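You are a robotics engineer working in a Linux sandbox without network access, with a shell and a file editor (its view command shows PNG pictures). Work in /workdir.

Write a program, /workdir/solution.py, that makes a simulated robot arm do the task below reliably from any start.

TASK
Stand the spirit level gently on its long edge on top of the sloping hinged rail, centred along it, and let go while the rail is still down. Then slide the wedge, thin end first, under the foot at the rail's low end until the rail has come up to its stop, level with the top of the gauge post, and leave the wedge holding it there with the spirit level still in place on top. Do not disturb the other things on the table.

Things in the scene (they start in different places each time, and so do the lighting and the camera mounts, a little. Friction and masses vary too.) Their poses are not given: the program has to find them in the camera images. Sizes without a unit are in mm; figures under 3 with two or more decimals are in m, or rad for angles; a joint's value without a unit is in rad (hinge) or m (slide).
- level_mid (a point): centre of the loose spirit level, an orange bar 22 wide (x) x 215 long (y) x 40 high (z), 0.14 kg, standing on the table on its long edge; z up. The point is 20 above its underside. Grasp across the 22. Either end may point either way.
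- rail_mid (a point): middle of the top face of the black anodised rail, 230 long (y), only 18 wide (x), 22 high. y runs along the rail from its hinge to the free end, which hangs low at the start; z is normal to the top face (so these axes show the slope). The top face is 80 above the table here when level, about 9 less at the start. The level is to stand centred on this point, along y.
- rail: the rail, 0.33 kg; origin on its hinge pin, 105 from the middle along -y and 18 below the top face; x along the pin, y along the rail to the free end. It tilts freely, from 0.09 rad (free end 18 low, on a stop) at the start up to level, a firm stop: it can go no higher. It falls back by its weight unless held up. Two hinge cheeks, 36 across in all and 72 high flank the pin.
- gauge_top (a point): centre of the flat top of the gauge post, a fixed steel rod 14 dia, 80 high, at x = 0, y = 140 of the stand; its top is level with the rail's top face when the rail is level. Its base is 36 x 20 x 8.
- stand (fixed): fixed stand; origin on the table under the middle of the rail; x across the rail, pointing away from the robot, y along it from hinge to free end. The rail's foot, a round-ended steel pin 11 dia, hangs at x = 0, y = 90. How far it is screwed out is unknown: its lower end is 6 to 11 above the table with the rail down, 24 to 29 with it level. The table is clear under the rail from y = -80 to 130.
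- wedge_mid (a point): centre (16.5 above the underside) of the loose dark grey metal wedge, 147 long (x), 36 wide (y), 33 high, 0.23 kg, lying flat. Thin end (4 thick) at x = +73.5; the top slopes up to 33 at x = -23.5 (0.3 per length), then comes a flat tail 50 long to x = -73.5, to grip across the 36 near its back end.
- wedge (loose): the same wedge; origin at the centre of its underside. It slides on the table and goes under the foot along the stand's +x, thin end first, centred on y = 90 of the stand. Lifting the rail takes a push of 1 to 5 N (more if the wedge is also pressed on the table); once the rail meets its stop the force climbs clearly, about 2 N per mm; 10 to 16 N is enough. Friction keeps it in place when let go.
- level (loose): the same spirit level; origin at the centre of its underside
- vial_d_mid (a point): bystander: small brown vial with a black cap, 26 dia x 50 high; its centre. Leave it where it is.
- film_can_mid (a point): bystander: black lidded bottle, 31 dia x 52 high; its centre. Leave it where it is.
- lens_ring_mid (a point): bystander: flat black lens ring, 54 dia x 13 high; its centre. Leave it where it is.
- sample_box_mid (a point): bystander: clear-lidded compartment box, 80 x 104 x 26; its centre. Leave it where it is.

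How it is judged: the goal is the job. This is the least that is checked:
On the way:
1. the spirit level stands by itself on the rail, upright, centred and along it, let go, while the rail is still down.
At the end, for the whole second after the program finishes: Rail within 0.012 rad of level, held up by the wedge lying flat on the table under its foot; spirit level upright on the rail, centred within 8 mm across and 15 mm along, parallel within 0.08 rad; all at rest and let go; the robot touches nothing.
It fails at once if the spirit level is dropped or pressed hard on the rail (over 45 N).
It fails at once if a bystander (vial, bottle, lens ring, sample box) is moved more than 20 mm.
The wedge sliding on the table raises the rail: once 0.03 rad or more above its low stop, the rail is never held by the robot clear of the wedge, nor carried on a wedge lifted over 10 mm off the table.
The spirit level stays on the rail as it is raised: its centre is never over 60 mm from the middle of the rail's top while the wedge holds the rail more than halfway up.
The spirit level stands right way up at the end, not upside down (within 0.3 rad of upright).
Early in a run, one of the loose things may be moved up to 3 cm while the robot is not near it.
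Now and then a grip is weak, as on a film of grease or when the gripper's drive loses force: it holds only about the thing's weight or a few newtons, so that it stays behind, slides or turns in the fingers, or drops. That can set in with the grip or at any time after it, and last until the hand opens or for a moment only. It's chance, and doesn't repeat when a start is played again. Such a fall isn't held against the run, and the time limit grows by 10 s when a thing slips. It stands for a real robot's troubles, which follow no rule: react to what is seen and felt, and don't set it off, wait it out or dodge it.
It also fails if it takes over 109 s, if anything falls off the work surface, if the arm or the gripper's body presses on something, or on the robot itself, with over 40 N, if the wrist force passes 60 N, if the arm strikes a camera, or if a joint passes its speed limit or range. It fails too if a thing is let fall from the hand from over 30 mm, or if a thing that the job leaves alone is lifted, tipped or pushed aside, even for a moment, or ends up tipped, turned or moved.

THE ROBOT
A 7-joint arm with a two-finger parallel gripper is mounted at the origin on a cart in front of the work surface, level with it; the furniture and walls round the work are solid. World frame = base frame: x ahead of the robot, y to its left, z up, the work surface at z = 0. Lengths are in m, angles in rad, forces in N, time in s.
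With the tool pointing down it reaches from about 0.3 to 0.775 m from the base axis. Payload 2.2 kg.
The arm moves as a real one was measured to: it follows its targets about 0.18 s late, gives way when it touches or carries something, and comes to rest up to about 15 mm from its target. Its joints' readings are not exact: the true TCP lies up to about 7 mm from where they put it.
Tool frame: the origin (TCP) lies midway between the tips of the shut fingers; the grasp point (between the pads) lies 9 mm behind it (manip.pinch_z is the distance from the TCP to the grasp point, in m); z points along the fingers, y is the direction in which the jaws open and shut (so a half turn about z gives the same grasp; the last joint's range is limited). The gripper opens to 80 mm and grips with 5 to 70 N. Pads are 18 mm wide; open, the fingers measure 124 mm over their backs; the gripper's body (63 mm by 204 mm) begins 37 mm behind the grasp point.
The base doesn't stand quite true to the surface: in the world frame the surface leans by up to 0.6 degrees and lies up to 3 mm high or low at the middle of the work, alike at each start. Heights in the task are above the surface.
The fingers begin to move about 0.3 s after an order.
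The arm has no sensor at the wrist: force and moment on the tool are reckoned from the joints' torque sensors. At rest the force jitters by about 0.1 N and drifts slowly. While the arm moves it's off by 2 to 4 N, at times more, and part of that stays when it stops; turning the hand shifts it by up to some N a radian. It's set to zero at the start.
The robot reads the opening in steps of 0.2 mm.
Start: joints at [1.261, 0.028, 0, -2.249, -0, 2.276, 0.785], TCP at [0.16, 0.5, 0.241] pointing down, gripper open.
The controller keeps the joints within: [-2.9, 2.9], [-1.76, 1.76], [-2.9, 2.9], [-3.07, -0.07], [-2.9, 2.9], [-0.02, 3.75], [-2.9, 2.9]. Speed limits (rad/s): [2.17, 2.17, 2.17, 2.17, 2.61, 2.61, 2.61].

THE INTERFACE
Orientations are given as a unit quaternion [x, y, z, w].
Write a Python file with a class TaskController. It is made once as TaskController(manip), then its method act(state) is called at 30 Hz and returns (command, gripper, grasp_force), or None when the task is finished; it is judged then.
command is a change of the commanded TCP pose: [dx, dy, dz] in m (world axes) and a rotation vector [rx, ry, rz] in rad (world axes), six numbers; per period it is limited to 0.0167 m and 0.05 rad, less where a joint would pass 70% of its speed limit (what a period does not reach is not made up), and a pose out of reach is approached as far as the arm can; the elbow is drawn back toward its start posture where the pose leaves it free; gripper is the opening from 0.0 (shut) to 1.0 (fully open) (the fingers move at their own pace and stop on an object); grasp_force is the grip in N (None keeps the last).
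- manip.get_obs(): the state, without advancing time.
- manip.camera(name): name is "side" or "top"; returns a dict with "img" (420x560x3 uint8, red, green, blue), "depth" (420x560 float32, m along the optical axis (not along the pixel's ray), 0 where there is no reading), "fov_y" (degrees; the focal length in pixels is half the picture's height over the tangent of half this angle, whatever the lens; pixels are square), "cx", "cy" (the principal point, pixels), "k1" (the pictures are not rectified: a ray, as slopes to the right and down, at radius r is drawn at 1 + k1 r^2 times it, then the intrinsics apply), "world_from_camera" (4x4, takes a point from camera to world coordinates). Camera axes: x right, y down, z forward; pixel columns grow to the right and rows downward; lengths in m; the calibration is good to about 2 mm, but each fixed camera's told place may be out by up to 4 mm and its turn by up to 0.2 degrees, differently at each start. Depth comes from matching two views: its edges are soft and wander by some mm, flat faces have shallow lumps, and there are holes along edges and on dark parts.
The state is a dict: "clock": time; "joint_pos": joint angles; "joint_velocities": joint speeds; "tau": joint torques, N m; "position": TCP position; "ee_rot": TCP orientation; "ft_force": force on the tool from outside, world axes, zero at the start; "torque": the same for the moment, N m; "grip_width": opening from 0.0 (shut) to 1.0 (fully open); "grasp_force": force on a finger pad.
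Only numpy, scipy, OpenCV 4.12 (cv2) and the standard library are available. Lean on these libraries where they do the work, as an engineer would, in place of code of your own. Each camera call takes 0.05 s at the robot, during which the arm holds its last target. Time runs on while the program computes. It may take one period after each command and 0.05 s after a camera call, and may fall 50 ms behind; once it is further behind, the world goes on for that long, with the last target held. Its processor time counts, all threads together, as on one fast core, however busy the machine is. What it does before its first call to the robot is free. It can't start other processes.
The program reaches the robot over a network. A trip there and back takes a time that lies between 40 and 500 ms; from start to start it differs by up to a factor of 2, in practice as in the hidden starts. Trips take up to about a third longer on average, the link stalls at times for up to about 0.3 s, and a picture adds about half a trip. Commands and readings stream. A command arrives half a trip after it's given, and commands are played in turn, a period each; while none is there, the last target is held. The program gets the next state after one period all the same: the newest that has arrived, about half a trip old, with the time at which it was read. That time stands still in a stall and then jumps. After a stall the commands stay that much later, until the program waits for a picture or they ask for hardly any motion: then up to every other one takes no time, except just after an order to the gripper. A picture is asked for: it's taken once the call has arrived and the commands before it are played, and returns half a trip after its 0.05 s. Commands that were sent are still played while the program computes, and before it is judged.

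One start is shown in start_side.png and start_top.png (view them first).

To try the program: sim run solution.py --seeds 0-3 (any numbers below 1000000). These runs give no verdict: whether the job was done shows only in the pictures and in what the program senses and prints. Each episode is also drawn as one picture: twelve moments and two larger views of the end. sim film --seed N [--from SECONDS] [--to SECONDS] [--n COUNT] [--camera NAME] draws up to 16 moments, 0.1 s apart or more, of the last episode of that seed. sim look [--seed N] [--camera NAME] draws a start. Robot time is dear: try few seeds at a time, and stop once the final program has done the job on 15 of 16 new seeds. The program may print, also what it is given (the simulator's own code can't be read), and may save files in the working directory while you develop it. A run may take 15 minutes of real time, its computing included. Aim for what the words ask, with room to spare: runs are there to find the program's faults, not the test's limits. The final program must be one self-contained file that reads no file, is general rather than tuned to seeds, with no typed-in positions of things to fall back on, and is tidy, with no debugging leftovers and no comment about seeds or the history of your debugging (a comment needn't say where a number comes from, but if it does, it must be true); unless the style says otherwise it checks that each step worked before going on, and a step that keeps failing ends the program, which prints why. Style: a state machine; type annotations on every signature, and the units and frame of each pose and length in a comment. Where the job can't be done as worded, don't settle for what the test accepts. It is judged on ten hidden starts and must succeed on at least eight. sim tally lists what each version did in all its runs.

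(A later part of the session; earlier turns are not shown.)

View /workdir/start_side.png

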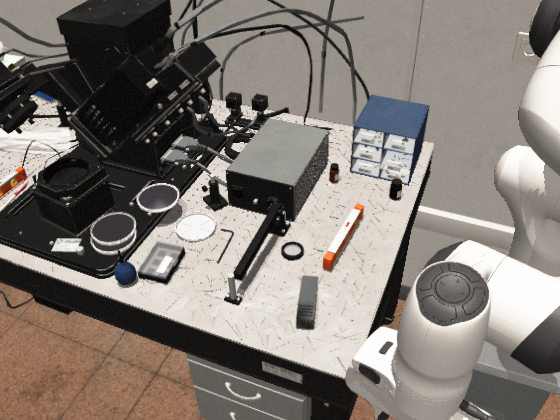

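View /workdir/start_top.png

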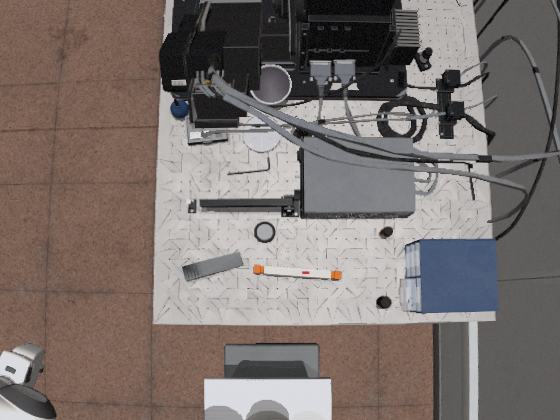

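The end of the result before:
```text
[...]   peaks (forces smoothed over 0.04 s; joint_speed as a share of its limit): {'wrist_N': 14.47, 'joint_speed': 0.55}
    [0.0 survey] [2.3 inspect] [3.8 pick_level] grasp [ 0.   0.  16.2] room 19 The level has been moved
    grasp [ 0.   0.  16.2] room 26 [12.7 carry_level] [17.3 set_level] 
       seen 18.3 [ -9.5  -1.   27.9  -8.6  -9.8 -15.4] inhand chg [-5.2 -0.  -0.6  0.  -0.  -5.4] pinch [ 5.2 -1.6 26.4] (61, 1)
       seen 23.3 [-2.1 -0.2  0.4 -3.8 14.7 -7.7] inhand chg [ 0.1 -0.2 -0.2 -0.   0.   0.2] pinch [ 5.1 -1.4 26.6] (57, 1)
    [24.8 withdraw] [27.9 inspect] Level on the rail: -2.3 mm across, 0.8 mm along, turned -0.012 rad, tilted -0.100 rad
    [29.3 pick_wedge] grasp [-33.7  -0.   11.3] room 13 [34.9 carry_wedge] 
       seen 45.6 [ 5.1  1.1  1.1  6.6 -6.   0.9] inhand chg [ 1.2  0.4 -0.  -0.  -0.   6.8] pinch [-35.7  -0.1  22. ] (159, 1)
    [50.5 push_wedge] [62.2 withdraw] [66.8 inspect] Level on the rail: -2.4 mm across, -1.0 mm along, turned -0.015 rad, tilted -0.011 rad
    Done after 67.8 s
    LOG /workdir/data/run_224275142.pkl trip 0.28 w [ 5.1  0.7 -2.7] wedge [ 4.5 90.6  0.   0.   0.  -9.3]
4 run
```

```bash
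cd /workdir; md5sum solution.py; sim run solution.py --seeds 300-307 | grep -vE "^ *$|printed"
```

```text
2a91c399812645dc3c731dde0c638364  solution.py
seed 300: ran (59.45 s, 2.05 s of it while the program computed)
  peaks (forces smoothed over 0.04 s; joint_speed as a share of its limit): {'wrist_N': 14.83, 'joint_speed': 0.56}
    The level has been moved
    Level on the rail: -1.1 mm across, 0.2 mm along, turned 0.001 rad, tilted -0.096 rad
    Level on the rail: -0.7 mm across, -1.3 mm along, turned 0.005 rad, tilted 0.000 rad
    Done after 57.6 s
seed 301: ran (58.42 s, 2.11 s of it while the program computed)
  peaks (forces smoothed over 0.04 s; joint_speed as a share of its limit): {'wrist_N': 14.34, 'joint_speed': 0.56}
    The level has been moved
    Level on the rail: -2.3 mm across, 0.8 mm along, turned -0.017 rad, tilted -0.089 rad
    Level on the rail: -1.7 mm across, -1.2 mm along, turned -0.014 rad, tilted 0.000 rad
    Done after 56.5 s
seed 302: ran (61.09 s, 2.07 s of it while the program computed)
  peaks (forces smoothed over 0.04 s; joint_speed as a share of its limit): {'wrist_N': 13.55, 'joint_speed': 0.55}
    Level on the rail: -0.6 mm across, -0.3 mm along, turned -0.001 rad, tilted -0.091 rad
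    Level on the rail: -0.2 mm across, -1.6 mm along, turned 0.004 rad, tilted 0.003 rad
    Done after 59.2 s
seed 303: ran (64.16 s, 2.13 s of it while the program computed)
  peaks (forces smoothed over 0.04 s; joint_speed as a share of its limit): {'wrist_N': 14.25, 'joint_speed': 0.54}
    Level on the rail: 0.2 mm across, 0.2 mm along, turned 0.011 rad, tilted -0.096 rad
    Level on the rail: 0.7 mm across, -1.1 mm along, turned 0.016 rad, tilted -0.002 rad
    Done after 62.2 s
seed 304: ran (64.13 s, 2.02 s of it while the program computed)
  peaks (forces smoothed over 0.04 s; joint_speed as a share of its limit): {'wrist_N': 14.88, 'joint_speed': 0.56}
    Level on the rail: -1.5 mm across, -0.2 mm along, turned 0.004 rad, tilted -0.095 rad
    Level on the rail: -0.8 mm across, -1.8 mm along, turned -0.007 rad, tilted -0.004 rad
    Done after 62.2 s
seed 305: ran (62.73 s, 2.07 s of it while the program computed)
  peaks (forces smoothed over 0.04 s; joint_speed as a share of its limit): {'wrist_N': 17.72, 'joint_speed': 0.55}
    The level has been moved
    Level on the rail: -1.6 mm across, 0.1 mm along, turned 0.001 rad, tilted -0.091 rad
    Level on the rail: -1.2 mm across, -1.4 mm along, turned 0.006 rad, tilted -0.000 rad
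    Done after 60.8 s
seed 306: ran (55.26 s, 1.98 s of it while the program computed)
  peaks (forces smoothed over 0.04 s; joint_speed as a share of its limit): {'wrist_N': 15.16, 'joint_speed': 0.55}
    The level has been moved
    Level on the rail: -1.3 mm across, 0.3 mm along, turned -0.006 rad, tilted -0.092 rad
    Level on the rail: -1.3 mm across, -1.6 mm along, turned -0.008 rad, tilted -0.003 rad
    Done after 53.4 s
seed 307: ran (65.68 s, 1.99 s of it while the program computed)
  peaks (forces smoothed over 0.04 s; joint_speed as a share of its limit): {'wrist_N': 14.48, 'joint_speed': 0.56}
    The level has been moved
    Level on the rail: -1.2 mm across, 0.8 mm along, turned -0.004 rad, tilted -0.098 rad
    Level on the rail: -1.3 mm across, -0.5 mm along, turned -0.004 rad, tilted -0.004 rad
    Done after 63.8 s
seed 300 drawn, picture: /workdir/pics/film_98_300.png
seed 301 drawn, picture: /workdir/pics/film_98_301.png
seed 302 drawn, picture: /workdir/pics/film_98_302.png
seed 303 drawn, picture: /workdir/pics/film_98_303.png
seed 304 drawn, picture: /workdir/pics/film_98_304.png
seed 305 drawn, picture: /workdir/pics/film_98_305.png
seed 306 drawn, picture: /workdir/pics/film_98_306.png
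seed 307 drawn, picture: /workdir/pics/film_98_307.png
8 run
```

```bash
cd /workdir; sim run solution.py --seeds 308-315 | grep -vE "^ *$|printed|drawn"; python3 - <<'E'
import cv2,glob,numpy as np
for name,rng in(('e1',range(300,308)),('e2',range(308,316))):
    T=[]
    for s in rng:
        im=cv2.imread(glob.glob('/workdir/pics/film_*_%d.png'%s)[0])
        t=np.hstack([cv2.resize(im[0:225,0:300][70:190,90:230],(315,270)),cv2.resize(im[675:,600:][140:380,180:460],(315,270)),cv2.resize(im[675:,:600][130:370,160:440],(315,270))])
        cv2.putText(t,str(s),(5,20),0,.7,(0,255,0),2);T.append(t)
    cv2.imwrite('/workdir/pics/%s.png'%name,np.vstack([np.hstack(T[i:i+2]) for i in range(0,8,2)]))
E
```

View /workdir/pics/e1.png

View /workdir/pics/e2.png

```text
seed 308: ran (60.41 s, 2.06 s of it while the program computed)
  peaks (forces smoothed over 0.04 s; joint_speed as a share of its limit): {'wrist_N': 12.86, 'joint_speed': 0.54}
    The level has been moved
    Level on the rail: -1.0 mm across, -0.2 mm along, turned 0.002 rad, tilted -0.093 rad
    Level on the rail: -0.3 mm across, -1.7 mm along, turned 0.006 rad, tilted -0.001 rad
    Done after 58.5 s
seed 309: ran (62.92 s, 2.02 s of it while the program computed)
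  peaks (forces smoothed over 0.04 s; joint_speed as a share of its limit): {'wrist_N': 15.22, 'joint_speed': 0.55}
    Level on the rail: -0.1 mm across, -0.1 mm along, turned 0.006 rad, tilted -0.092 rad
    Level on the rail: -0.1 mm across, -1.9 mm along, turned 0.004 rad, tilted -0.003 rad
    Done after 61.0 s
seed 310: ran (58.42 s, 2.06 s of it while the program computed)
  peaks (forces smoothed over 0.04 s; joint_speed as a share of its limit): {'wrist_N': 11.93, 'joint_speed': 0.55}
    The level has been moved
    Level on the rail: -1.3 mm across, 0.4 mm along, turned 0.007 rad, tilted -0.093 rad
    Level on the rail: -0.9 mm across, -0.8 mm along, turned 0.011 rad, tilted -0.001 rad
    Done after 56.5 s
seed 311: ran (59.37 s, 2.11 s of it while the program computed)
  peaks (forces smoothed over 0.04 s; joint_speed as a share of its limit): {'wrist_N': 13.25, 'joint_speed': 0.55}
    Level on the rail: -0.9 mm across, -0.4 mm along, turned 0.007 rad, tilted -0.092 rad
    Level on the rail: -1.2 mm across, -1.6 mm along, turned 0.003 rad, tilted -0.003 rad
    Done after 57.5 s
seed 312: ran (65.29 s, 2.18 s of it while the program computed)
  peaks (forces smoothed over 0.04 s; joint_speed as a share of its limit): {'wrist_N': 13.71, 'joint_speed': 0.55}
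    INSPECT: the level leans, or moved between the two pictures; looking again
    Level on the rail: -2.0 mm across, 0.6 mm along, turned -0.009 rad, tilted -0.102 rad
    Level on the rail: -1.7 mm across, -1.6 mm along, turned -0.011 rad, tilted -0.008 rad
    Done after 63.4 s
seed 313: ran (60.49 s, 2.08 s of it while the program computed)
  peaks (forces smoothed over 0.04 s; joint_speed as a share of its limit): {'wrist_N': 13.75, 'joint_speed': 0.55}
    The level has been moved
    Level on the rail: -0.6 mm across, 0.1 mm along, turned 0.005 rad, tilted -0.091 rad
    Level on the rail: -0.5 mm across, -1.3 mm along, turned 0.004 rad, tilted -0.001 rad
    Done after 58.6 s
seed 314: ran (65.37 s, 2.06 s of it while the program computed)
  peaks (forces smoothed over 0.04 s; joint_speed as a share of its limit): {'wrist_N': 13.91, 'joint_speed': 0.54}
    Level on the rail: -0.7 mm across, 0.1 mm along, turned 0.003 rad, tilted -0.094 rad
    Level on the rail: -0.3 mm across, -1.5 mm along, turned 0.006 rad, tilted -0.003 rad
    Done after 63.5 s
seed 315: ran (58.59 s, 1.94 s of it while the program computed)
  peaks (forces smoothed over 0.04 s; joint_speed as a share of its limit): {'wrist_N': 13.16, 'joint_speed': 0.55}
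    Level on the rail: -2.4 mm across, -0.2 mm along, turned -0.003 rad, tilted -0.099 rad
    Level on the rail: -2.1 mm across, -2.2 mm along, turned -0.004 rad, tilted -0.008 rad
    Done after 56.7 s
8 run
```

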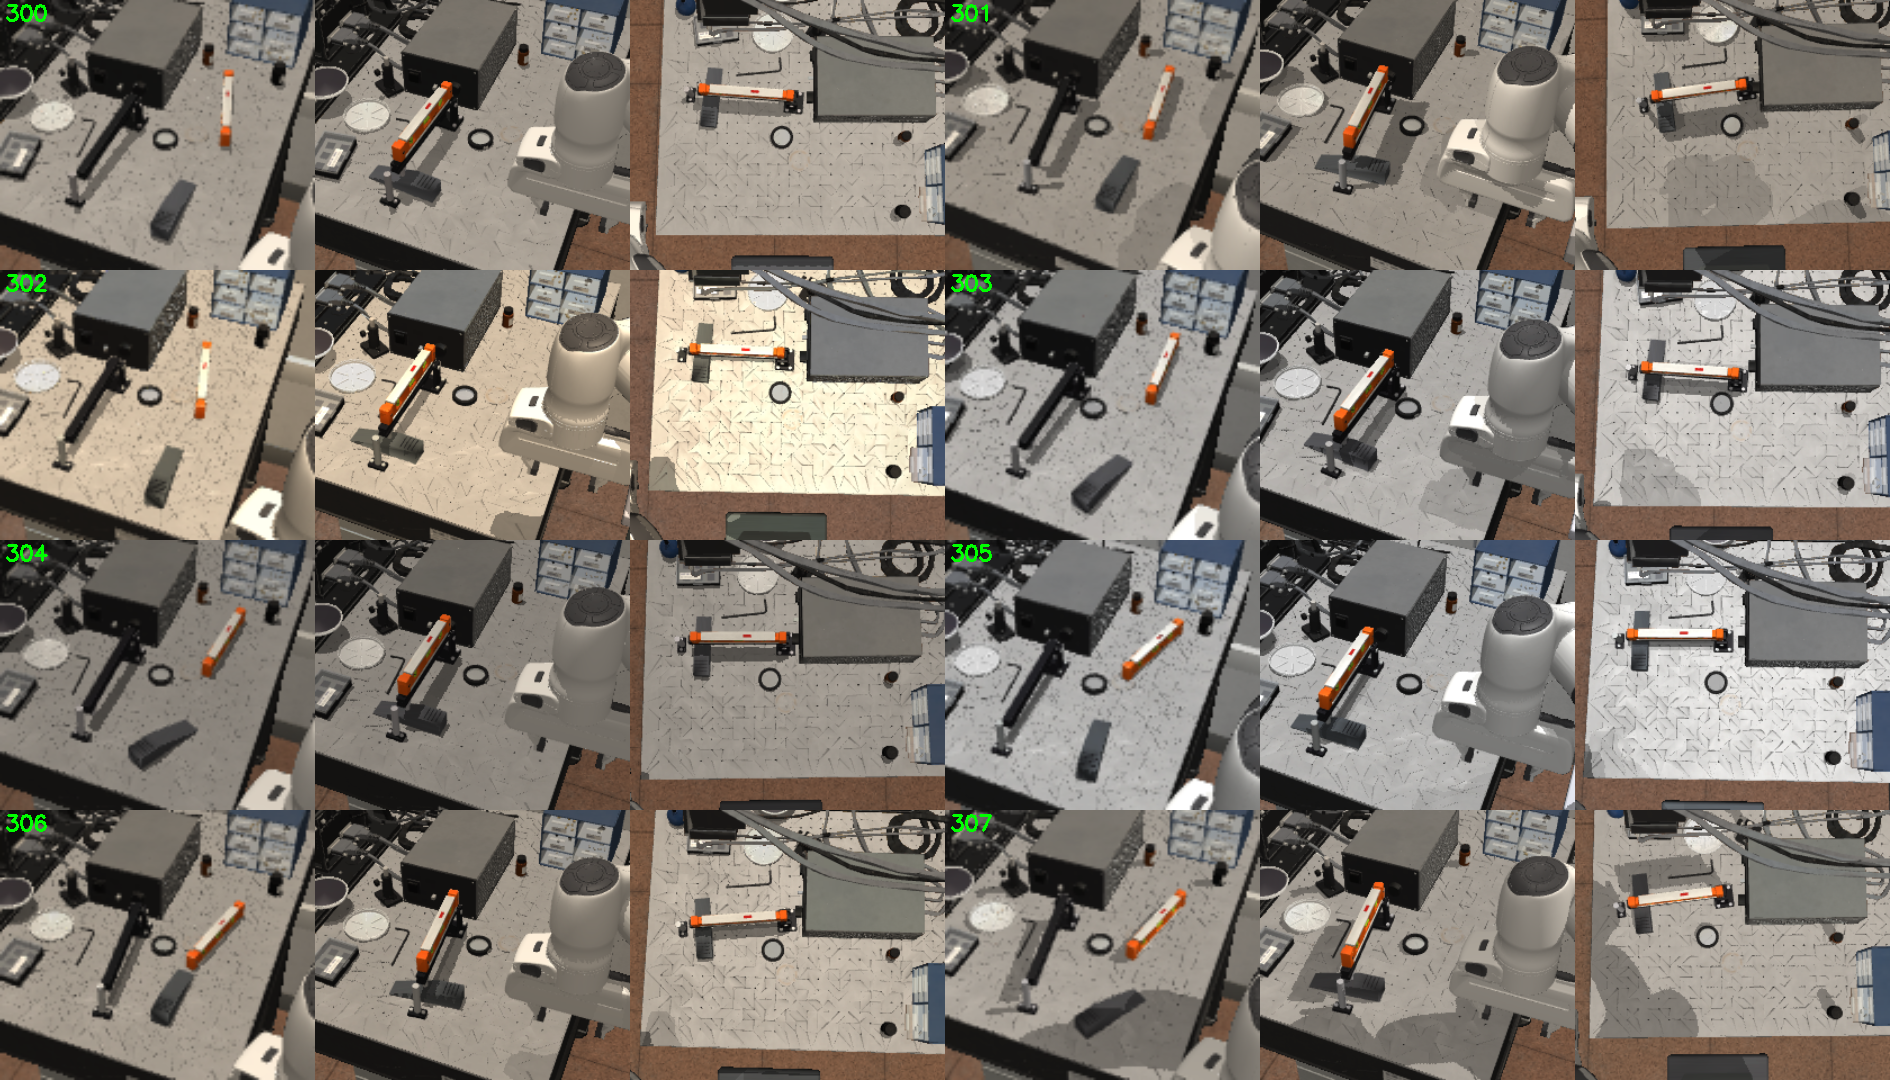

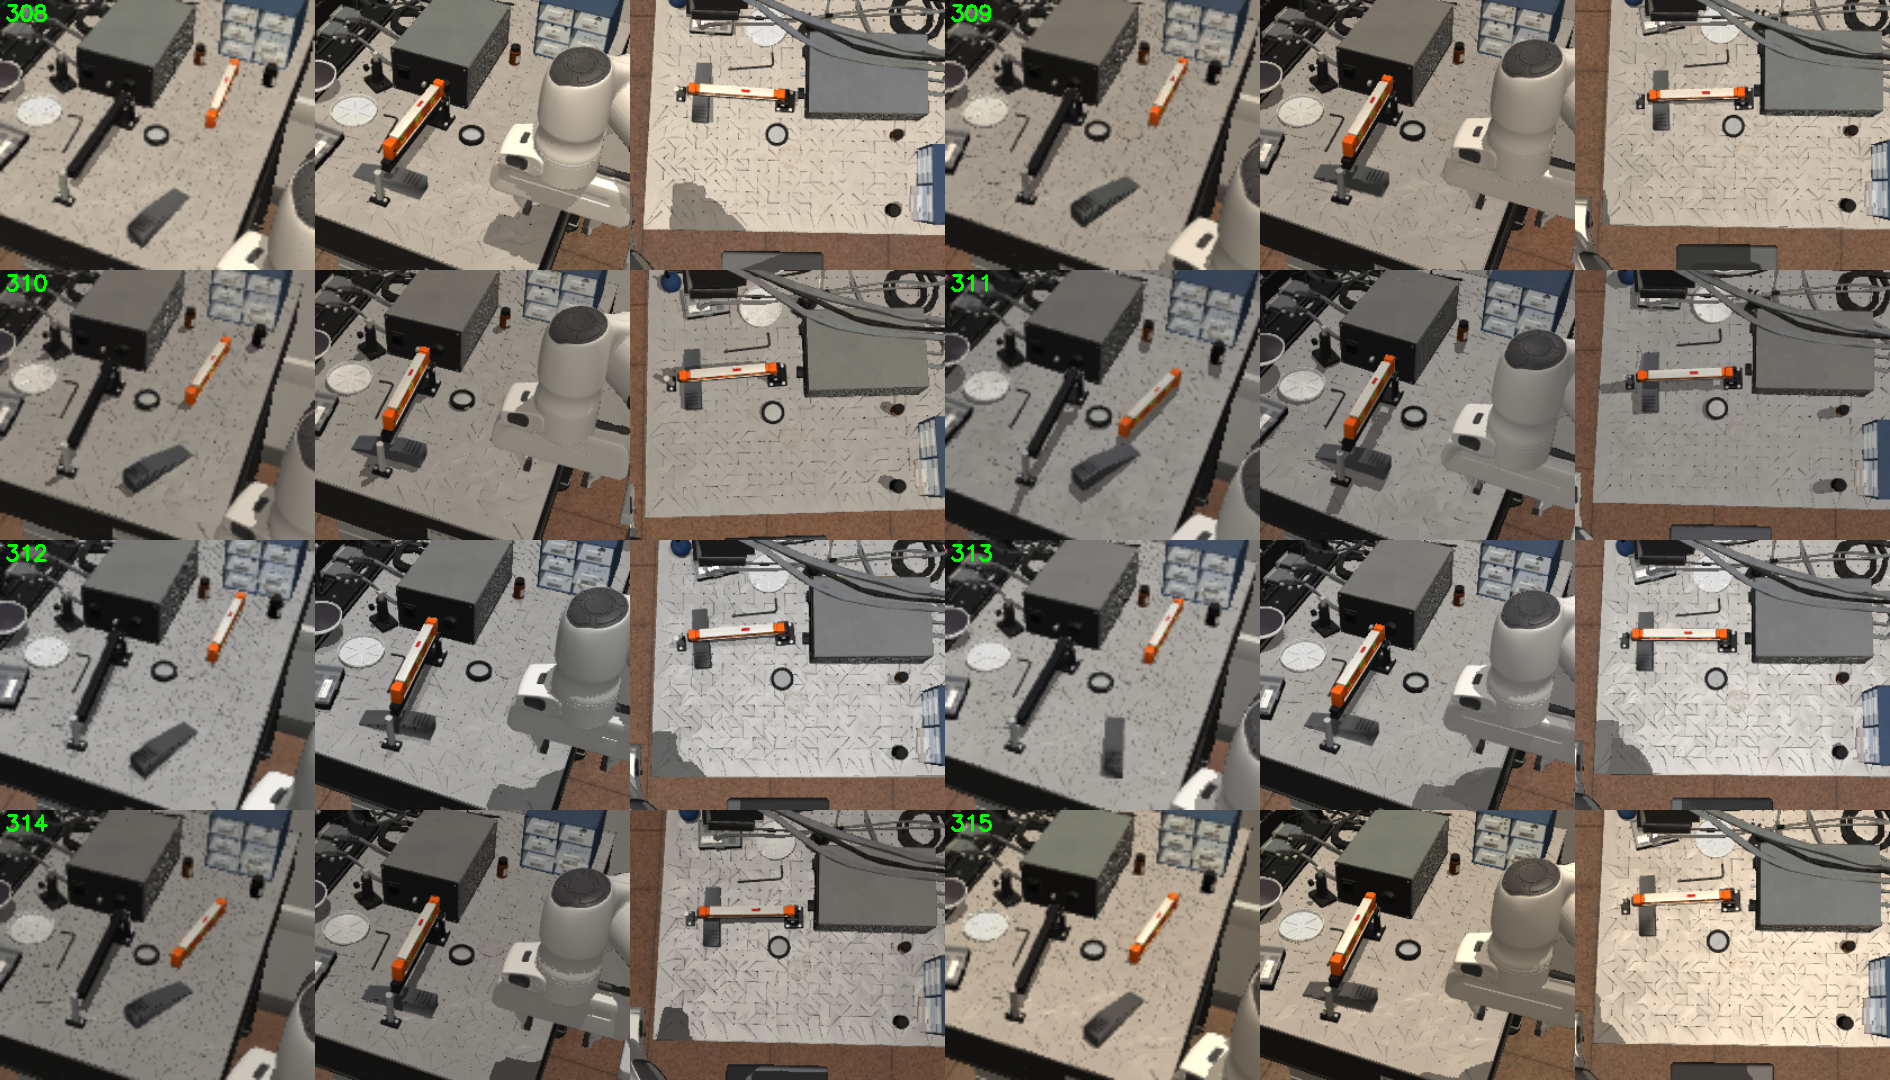

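```bash
cd /workdir; md5sum solution.py; sim tally solution.py | tail -15; grep -nE "seed|pickle|open\(" solution.py; rm -rf data __pycache__
```

```text
2a91c399812645dc3c731dde0c638364  solution.py
versions 1-9: 28 runs
version 10, dev/run_d.py: 1 runs, on seeds 10; peak wrist force 16 N, highest fall 13 mm, largest shift of a thing to be left alone 0 mm
version 11, dev/run.py: 8 runs, on seeds 20-27; peak wrist force 17 N, highest fall 0 mm, largest shift of a thing to be left alone 0 mm
version 12, dev/run_push.py: 1 runs, on seeds 30; peak wrist force 14 N, highest fall 0 mm, largest shift of a thing to be left alone 0 mm
version 13, dev/run_back.py: 1 runs, on seeds 31; peak wrist force 15 N, highest fall 0 mm, largest shift of a thing to be left alone 0 mm
version 14, dev/run_repick.py: 1 runs, on seeds 32; peak wrist force 14 N, highest fall 0 mm, largest shift of a thing to be left alone 0 mm
version 15, dev/run_slid.py: 1 runs, on seeds 33; peak wrist force 12 N, highest fall 0 mm, largest shift of a thing to be left alone 0 mm
version 16, dev/run_slid.py: 2 runs, on seeds 33-34; peak wrist force 13 N, highest fall 0 mm, largest shift of a thing to be left alone 0 mm
version 17, solution.py: 8 runs, on seeds 100-107; peak wrist force 19 N, highest fall 3 mm, largest shift of a thing to be left alone 0 mm
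version 18, dev/run.py: 3 runs, on seeds 100,102,106; peak wrist force 16 N, highest fall 0 mm, largest shift of a thing to be left alone 0 mm
version 19, dev/cap3.py: 32 runs, on seeds 200-231; peak wrist force 0 N, highest fall 0 mm, largest shift of a thing to be left alone 0 mm
version 20, dev/run.py: 4 runs, on seeds 1,100,102,106; peak wrist force 18 N, highest fall 0 mm, largest shift of a thing to be left alone 0 mm
version 21, solution.py as it stands: 16 runs, on seeds 300-315; peak wrist force 18 N, highest fall 0 mm, largest shift of a thing to be left alone 0 mm
```

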